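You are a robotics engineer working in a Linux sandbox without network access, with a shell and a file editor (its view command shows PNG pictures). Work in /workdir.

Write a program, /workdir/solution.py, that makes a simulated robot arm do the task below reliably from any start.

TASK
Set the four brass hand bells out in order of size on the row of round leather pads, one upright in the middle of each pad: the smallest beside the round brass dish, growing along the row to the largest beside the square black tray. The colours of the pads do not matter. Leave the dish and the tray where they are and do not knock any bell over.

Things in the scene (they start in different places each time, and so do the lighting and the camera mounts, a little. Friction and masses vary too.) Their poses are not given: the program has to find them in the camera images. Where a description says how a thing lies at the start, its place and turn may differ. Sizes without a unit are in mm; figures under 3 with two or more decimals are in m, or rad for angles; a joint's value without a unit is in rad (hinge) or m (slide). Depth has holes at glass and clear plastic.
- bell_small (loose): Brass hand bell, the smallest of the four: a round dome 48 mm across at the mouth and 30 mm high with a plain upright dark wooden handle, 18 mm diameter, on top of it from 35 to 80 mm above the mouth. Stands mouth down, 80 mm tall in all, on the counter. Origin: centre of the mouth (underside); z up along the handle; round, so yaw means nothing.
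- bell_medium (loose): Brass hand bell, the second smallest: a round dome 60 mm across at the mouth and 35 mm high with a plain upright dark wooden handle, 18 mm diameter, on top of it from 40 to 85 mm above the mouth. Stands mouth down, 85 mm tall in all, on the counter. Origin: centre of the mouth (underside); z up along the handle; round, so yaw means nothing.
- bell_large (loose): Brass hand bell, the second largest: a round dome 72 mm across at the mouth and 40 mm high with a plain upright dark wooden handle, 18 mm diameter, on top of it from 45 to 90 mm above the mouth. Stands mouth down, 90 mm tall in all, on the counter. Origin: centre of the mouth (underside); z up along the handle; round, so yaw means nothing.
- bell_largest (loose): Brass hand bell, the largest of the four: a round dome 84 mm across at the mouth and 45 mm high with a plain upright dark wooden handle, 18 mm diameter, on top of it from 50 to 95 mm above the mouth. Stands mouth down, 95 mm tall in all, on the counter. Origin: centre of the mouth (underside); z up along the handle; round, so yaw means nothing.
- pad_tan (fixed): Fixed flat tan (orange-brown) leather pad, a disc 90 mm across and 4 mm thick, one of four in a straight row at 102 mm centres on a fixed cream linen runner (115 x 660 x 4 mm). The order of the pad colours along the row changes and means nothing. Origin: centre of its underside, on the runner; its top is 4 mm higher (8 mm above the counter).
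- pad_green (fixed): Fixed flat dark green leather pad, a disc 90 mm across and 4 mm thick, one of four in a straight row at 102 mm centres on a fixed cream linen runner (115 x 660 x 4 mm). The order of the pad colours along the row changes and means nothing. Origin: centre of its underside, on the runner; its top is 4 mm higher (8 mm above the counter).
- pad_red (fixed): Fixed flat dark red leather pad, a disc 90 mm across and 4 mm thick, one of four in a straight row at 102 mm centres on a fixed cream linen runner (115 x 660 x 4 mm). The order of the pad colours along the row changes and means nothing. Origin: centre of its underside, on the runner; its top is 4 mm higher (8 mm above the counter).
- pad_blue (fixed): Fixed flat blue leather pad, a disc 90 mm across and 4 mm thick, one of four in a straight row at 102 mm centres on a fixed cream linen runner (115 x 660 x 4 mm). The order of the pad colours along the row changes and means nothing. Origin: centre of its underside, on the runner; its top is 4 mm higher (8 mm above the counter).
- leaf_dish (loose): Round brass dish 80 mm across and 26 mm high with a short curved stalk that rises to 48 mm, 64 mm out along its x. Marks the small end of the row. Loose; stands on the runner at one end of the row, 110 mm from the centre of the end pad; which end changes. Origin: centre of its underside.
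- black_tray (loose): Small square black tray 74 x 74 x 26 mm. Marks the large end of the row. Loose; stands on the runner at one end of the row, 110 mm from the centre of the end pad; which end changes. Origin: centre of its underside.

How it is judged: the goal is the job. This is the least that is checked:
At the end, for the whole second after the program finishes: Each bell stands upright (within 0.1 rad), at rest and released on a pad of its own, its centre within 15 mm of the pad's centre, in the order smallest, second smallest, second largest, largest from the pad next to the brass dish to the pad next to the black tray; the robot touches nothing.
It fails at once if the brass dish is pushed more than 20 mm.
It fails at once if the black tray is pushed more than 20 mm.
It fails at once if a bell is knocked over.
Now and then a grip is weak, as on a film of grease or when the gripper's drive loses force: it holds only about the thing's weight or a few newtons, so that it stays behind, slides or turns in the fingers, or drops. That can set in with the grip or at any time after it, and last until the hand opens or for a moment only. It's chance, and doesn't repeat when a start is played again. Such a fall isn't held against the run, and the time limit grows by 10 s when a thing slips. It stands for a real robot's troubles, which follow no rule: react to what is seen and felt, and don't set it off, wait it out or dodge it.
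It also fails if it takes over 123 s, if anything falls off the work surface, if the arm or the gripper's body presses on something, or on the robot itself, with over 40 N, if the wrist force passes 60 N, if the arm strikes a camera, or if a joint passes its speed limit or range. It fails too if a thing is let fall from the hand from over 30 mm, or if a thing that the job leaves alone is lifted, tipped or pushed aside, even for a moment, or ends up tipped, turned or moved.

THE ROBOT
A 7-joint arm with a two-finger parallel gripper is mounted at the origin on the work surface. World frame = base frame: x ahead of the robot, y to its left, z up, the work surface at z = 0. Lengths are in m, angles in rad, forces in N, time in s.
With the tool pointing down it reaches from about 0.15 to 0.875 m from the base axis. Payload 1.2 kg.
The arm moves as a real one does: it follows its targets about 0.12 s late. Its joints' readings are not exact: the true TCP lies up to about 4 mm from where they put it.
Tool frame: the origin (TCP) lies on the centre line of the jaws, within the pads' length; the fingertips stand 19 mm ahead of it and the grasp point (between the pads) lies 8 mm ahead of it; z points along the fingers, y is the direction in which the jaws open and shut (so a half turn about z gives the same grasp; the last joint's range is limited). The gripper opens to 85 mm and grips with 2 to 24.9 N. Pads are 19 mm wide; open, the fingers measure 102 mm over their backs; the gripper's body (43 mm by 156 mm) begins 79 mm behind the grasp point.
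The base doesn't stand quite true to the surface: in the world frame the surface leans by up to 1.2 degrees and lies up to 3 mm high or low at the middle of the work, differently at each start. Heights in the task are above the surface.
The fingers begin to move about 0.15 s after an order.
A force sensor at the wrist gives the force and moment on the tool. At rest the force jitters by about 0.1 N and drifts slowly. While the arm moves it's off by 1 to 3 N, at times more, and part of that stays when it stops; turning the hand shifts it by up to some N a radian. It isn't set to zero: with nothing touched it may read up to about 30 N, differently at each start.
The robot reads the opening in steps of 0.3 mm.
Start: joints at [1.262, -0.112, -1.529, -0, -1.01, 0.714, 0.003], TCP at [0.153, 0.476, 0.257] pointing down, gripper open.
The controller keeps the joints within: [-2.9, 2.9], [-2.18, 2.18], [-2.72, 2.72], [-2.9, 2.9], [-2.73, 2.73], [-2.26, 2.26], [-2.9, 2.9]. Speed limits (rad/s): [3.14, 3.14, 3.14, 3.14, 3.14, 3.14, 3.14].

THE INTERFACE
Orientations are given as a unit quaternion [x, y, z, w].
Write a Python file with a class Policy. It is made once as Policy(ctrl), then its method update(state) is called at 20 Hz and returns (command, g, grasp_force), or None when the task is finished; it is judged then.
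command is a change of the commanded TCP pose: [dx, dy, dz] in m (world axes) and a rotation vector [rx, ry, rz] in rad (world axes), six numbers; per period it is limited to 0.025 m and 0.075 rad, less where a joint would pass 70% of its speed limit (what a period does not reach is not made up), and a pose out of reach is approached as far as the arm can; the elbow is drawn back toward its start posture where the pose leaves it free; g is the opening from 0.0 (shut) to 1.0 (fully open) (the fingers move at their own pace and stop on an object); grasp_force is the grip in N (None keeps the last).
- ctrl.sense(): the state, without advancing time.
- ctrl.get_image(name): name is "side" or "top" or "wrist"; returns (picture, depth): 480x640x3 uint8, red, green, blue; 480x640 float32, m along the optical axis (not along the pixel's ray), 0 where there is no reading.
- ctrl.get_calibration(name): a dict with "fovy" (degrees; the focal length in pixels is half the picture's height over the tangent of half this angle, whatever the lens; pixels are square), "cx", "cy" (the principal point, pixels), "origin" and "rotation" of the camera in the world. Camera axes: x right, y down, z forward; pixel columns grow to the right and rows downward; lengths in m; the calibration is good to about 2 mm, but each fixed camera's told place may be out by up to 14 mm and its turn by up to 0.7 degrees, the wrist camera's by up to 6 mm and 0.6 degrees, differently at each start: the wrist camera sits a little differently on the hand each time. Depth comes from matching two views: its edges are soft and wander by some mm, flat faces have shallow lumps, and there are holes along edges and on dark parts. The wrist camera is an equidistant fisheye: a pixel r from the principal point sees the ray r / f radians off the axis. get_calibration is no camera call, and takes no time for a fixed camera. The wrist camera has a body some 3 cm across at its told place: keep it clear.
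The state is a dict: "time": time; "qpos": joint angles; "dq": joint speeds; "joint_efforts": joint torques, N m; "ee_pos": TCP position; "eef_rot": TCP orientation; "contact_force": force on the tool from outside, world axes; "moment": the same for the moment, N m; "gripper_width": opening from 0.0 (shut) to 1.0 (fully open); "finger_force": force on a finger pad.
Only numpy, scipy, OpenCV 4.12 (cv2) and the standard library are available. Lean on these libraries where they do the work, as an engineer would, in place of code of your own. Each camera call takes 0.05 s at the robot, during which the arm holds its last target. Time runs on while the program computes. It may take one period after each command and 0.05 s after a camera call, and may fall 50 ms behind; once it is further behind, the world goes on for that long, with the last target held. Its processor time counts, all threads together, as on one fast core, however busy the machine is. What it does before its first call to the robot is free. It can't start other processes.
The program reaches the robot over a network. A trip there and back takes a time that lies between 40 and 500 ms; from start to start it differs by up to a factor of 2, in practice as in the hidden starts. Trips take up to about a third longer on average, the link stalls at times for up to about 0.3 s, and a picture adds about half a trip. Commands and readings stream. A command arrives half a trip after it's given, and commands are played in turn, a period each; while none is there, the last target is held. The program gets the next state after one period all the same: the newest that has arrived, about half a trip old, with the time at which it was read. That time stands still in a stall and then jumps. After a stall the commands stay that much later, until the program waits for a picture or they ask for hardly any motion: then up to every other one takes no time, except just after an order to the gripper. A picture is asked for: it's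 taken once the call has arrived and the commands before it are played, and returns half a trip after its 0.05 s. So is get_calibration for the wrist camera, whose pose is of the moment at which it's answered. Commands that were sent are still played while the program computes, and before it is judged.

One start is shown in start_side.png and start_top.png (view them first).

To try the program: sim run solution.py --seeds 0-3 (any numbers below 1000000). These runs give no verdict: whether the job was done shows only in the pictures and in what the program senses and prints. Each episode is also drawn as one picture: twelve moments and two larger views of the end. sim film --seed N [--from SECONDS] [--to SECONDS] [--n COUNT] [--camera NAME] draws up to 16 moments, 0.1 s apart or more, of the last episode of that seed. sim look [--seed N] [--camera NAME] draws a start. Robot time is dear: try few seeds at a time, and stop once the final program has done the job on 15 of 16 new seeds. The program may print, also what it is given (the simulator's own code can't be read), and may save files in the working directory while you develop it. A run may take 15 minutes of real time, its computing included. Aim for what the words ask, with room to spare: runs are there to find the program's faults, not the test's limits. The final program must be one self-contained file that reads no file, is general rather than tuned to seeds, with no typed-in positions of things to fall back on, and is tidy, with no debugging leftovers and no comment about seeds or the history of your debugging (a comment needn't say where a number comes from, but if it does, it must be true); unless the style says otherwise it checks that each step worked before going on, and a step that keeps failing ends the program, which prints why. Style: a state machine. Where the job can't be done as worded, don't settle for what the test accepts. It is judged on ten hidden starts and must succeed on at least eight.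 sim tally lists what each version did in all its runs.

View /workdir/start_side.png

View /workdir/start_top.png

```bash
cd /workdir; ls -la; sim --help; sim run --help; python3 -c "import numpy, scipy, cv2; print(numpy.__version__, scipy.__version__, cv2.__version__)"; nproc
```

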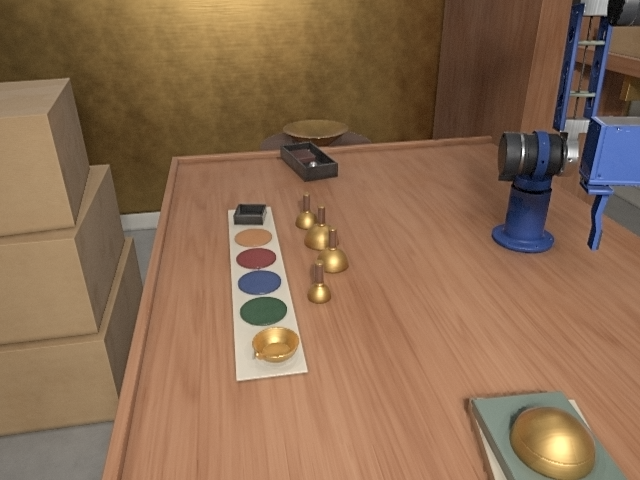

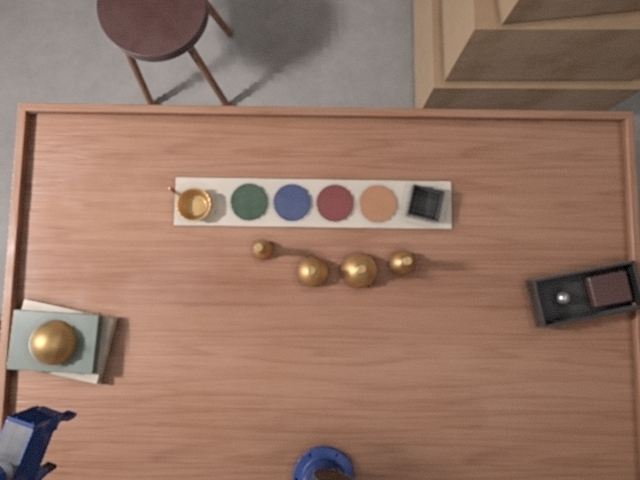

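```text
total 768
drwxr-xr-x  3 agent agent   4096 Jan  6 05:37 .
drwxr-xr-x 23 root  root    4096 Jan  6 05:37 ..
drwxr-xr-x  2 agent agent   4096 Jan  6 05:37 pics
-rw-r--r--  1 agent agent 386432 Jan  1  1970 start_side.png
-rw-r--r--  1 agent agent 384333 Jan  1  1970 start_top.png
usage: sim [-h] {run,look,film,tally} ...

positional arguments:
  {run,look,film,tally}

options:
  -h, --help            show this help message and exit
usage: sim run [-h] [--seeds SEEDS] [--film] program

positional arguments:
  program

options:
  -h, --help     show this help message and exit
  --seeds SEEDS
  --film
2.3.5 1.16.1 4.12.0
4
```

```bash
cd /workdir; sim look --help; sim film --help; for s in 1 2 3 4 5 6; do sim look --seed $s --camera top; done; sim look --seed 1 --camera wrist; ls pics; sim tally
```

```text
usage: sim look [-h] [--seed SEED] [--camera CAMERA]

options:
  -h, --help       show this help message and exit
  --seed SEED
  --camera CAMERA
usage: sim film [-h] [--seed SEED] [--from START] [--to STOP] [--n N]
                [--camera CAMERA]

options:
  -h, --help       show this help message and exit
  --seed SEED
  --from START
  --to STOP
  --n N
  --camera CAMERA
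picture: /workdir/pics/look_1.png
picture: /workdir/pics/look_2.png
picture: /workdir/pics/look_3.png
picture: /workdir/pics/look_4.png
picture: /workdir/pics/look_5.png
picture: /workdir/pics/look_6.png
picture: /workdir/pics/look_7.png
look_1.png
look_2.png
look_3.png
look_4.png
look_5.png
look_6.png
look_7.png
no runs yet
```

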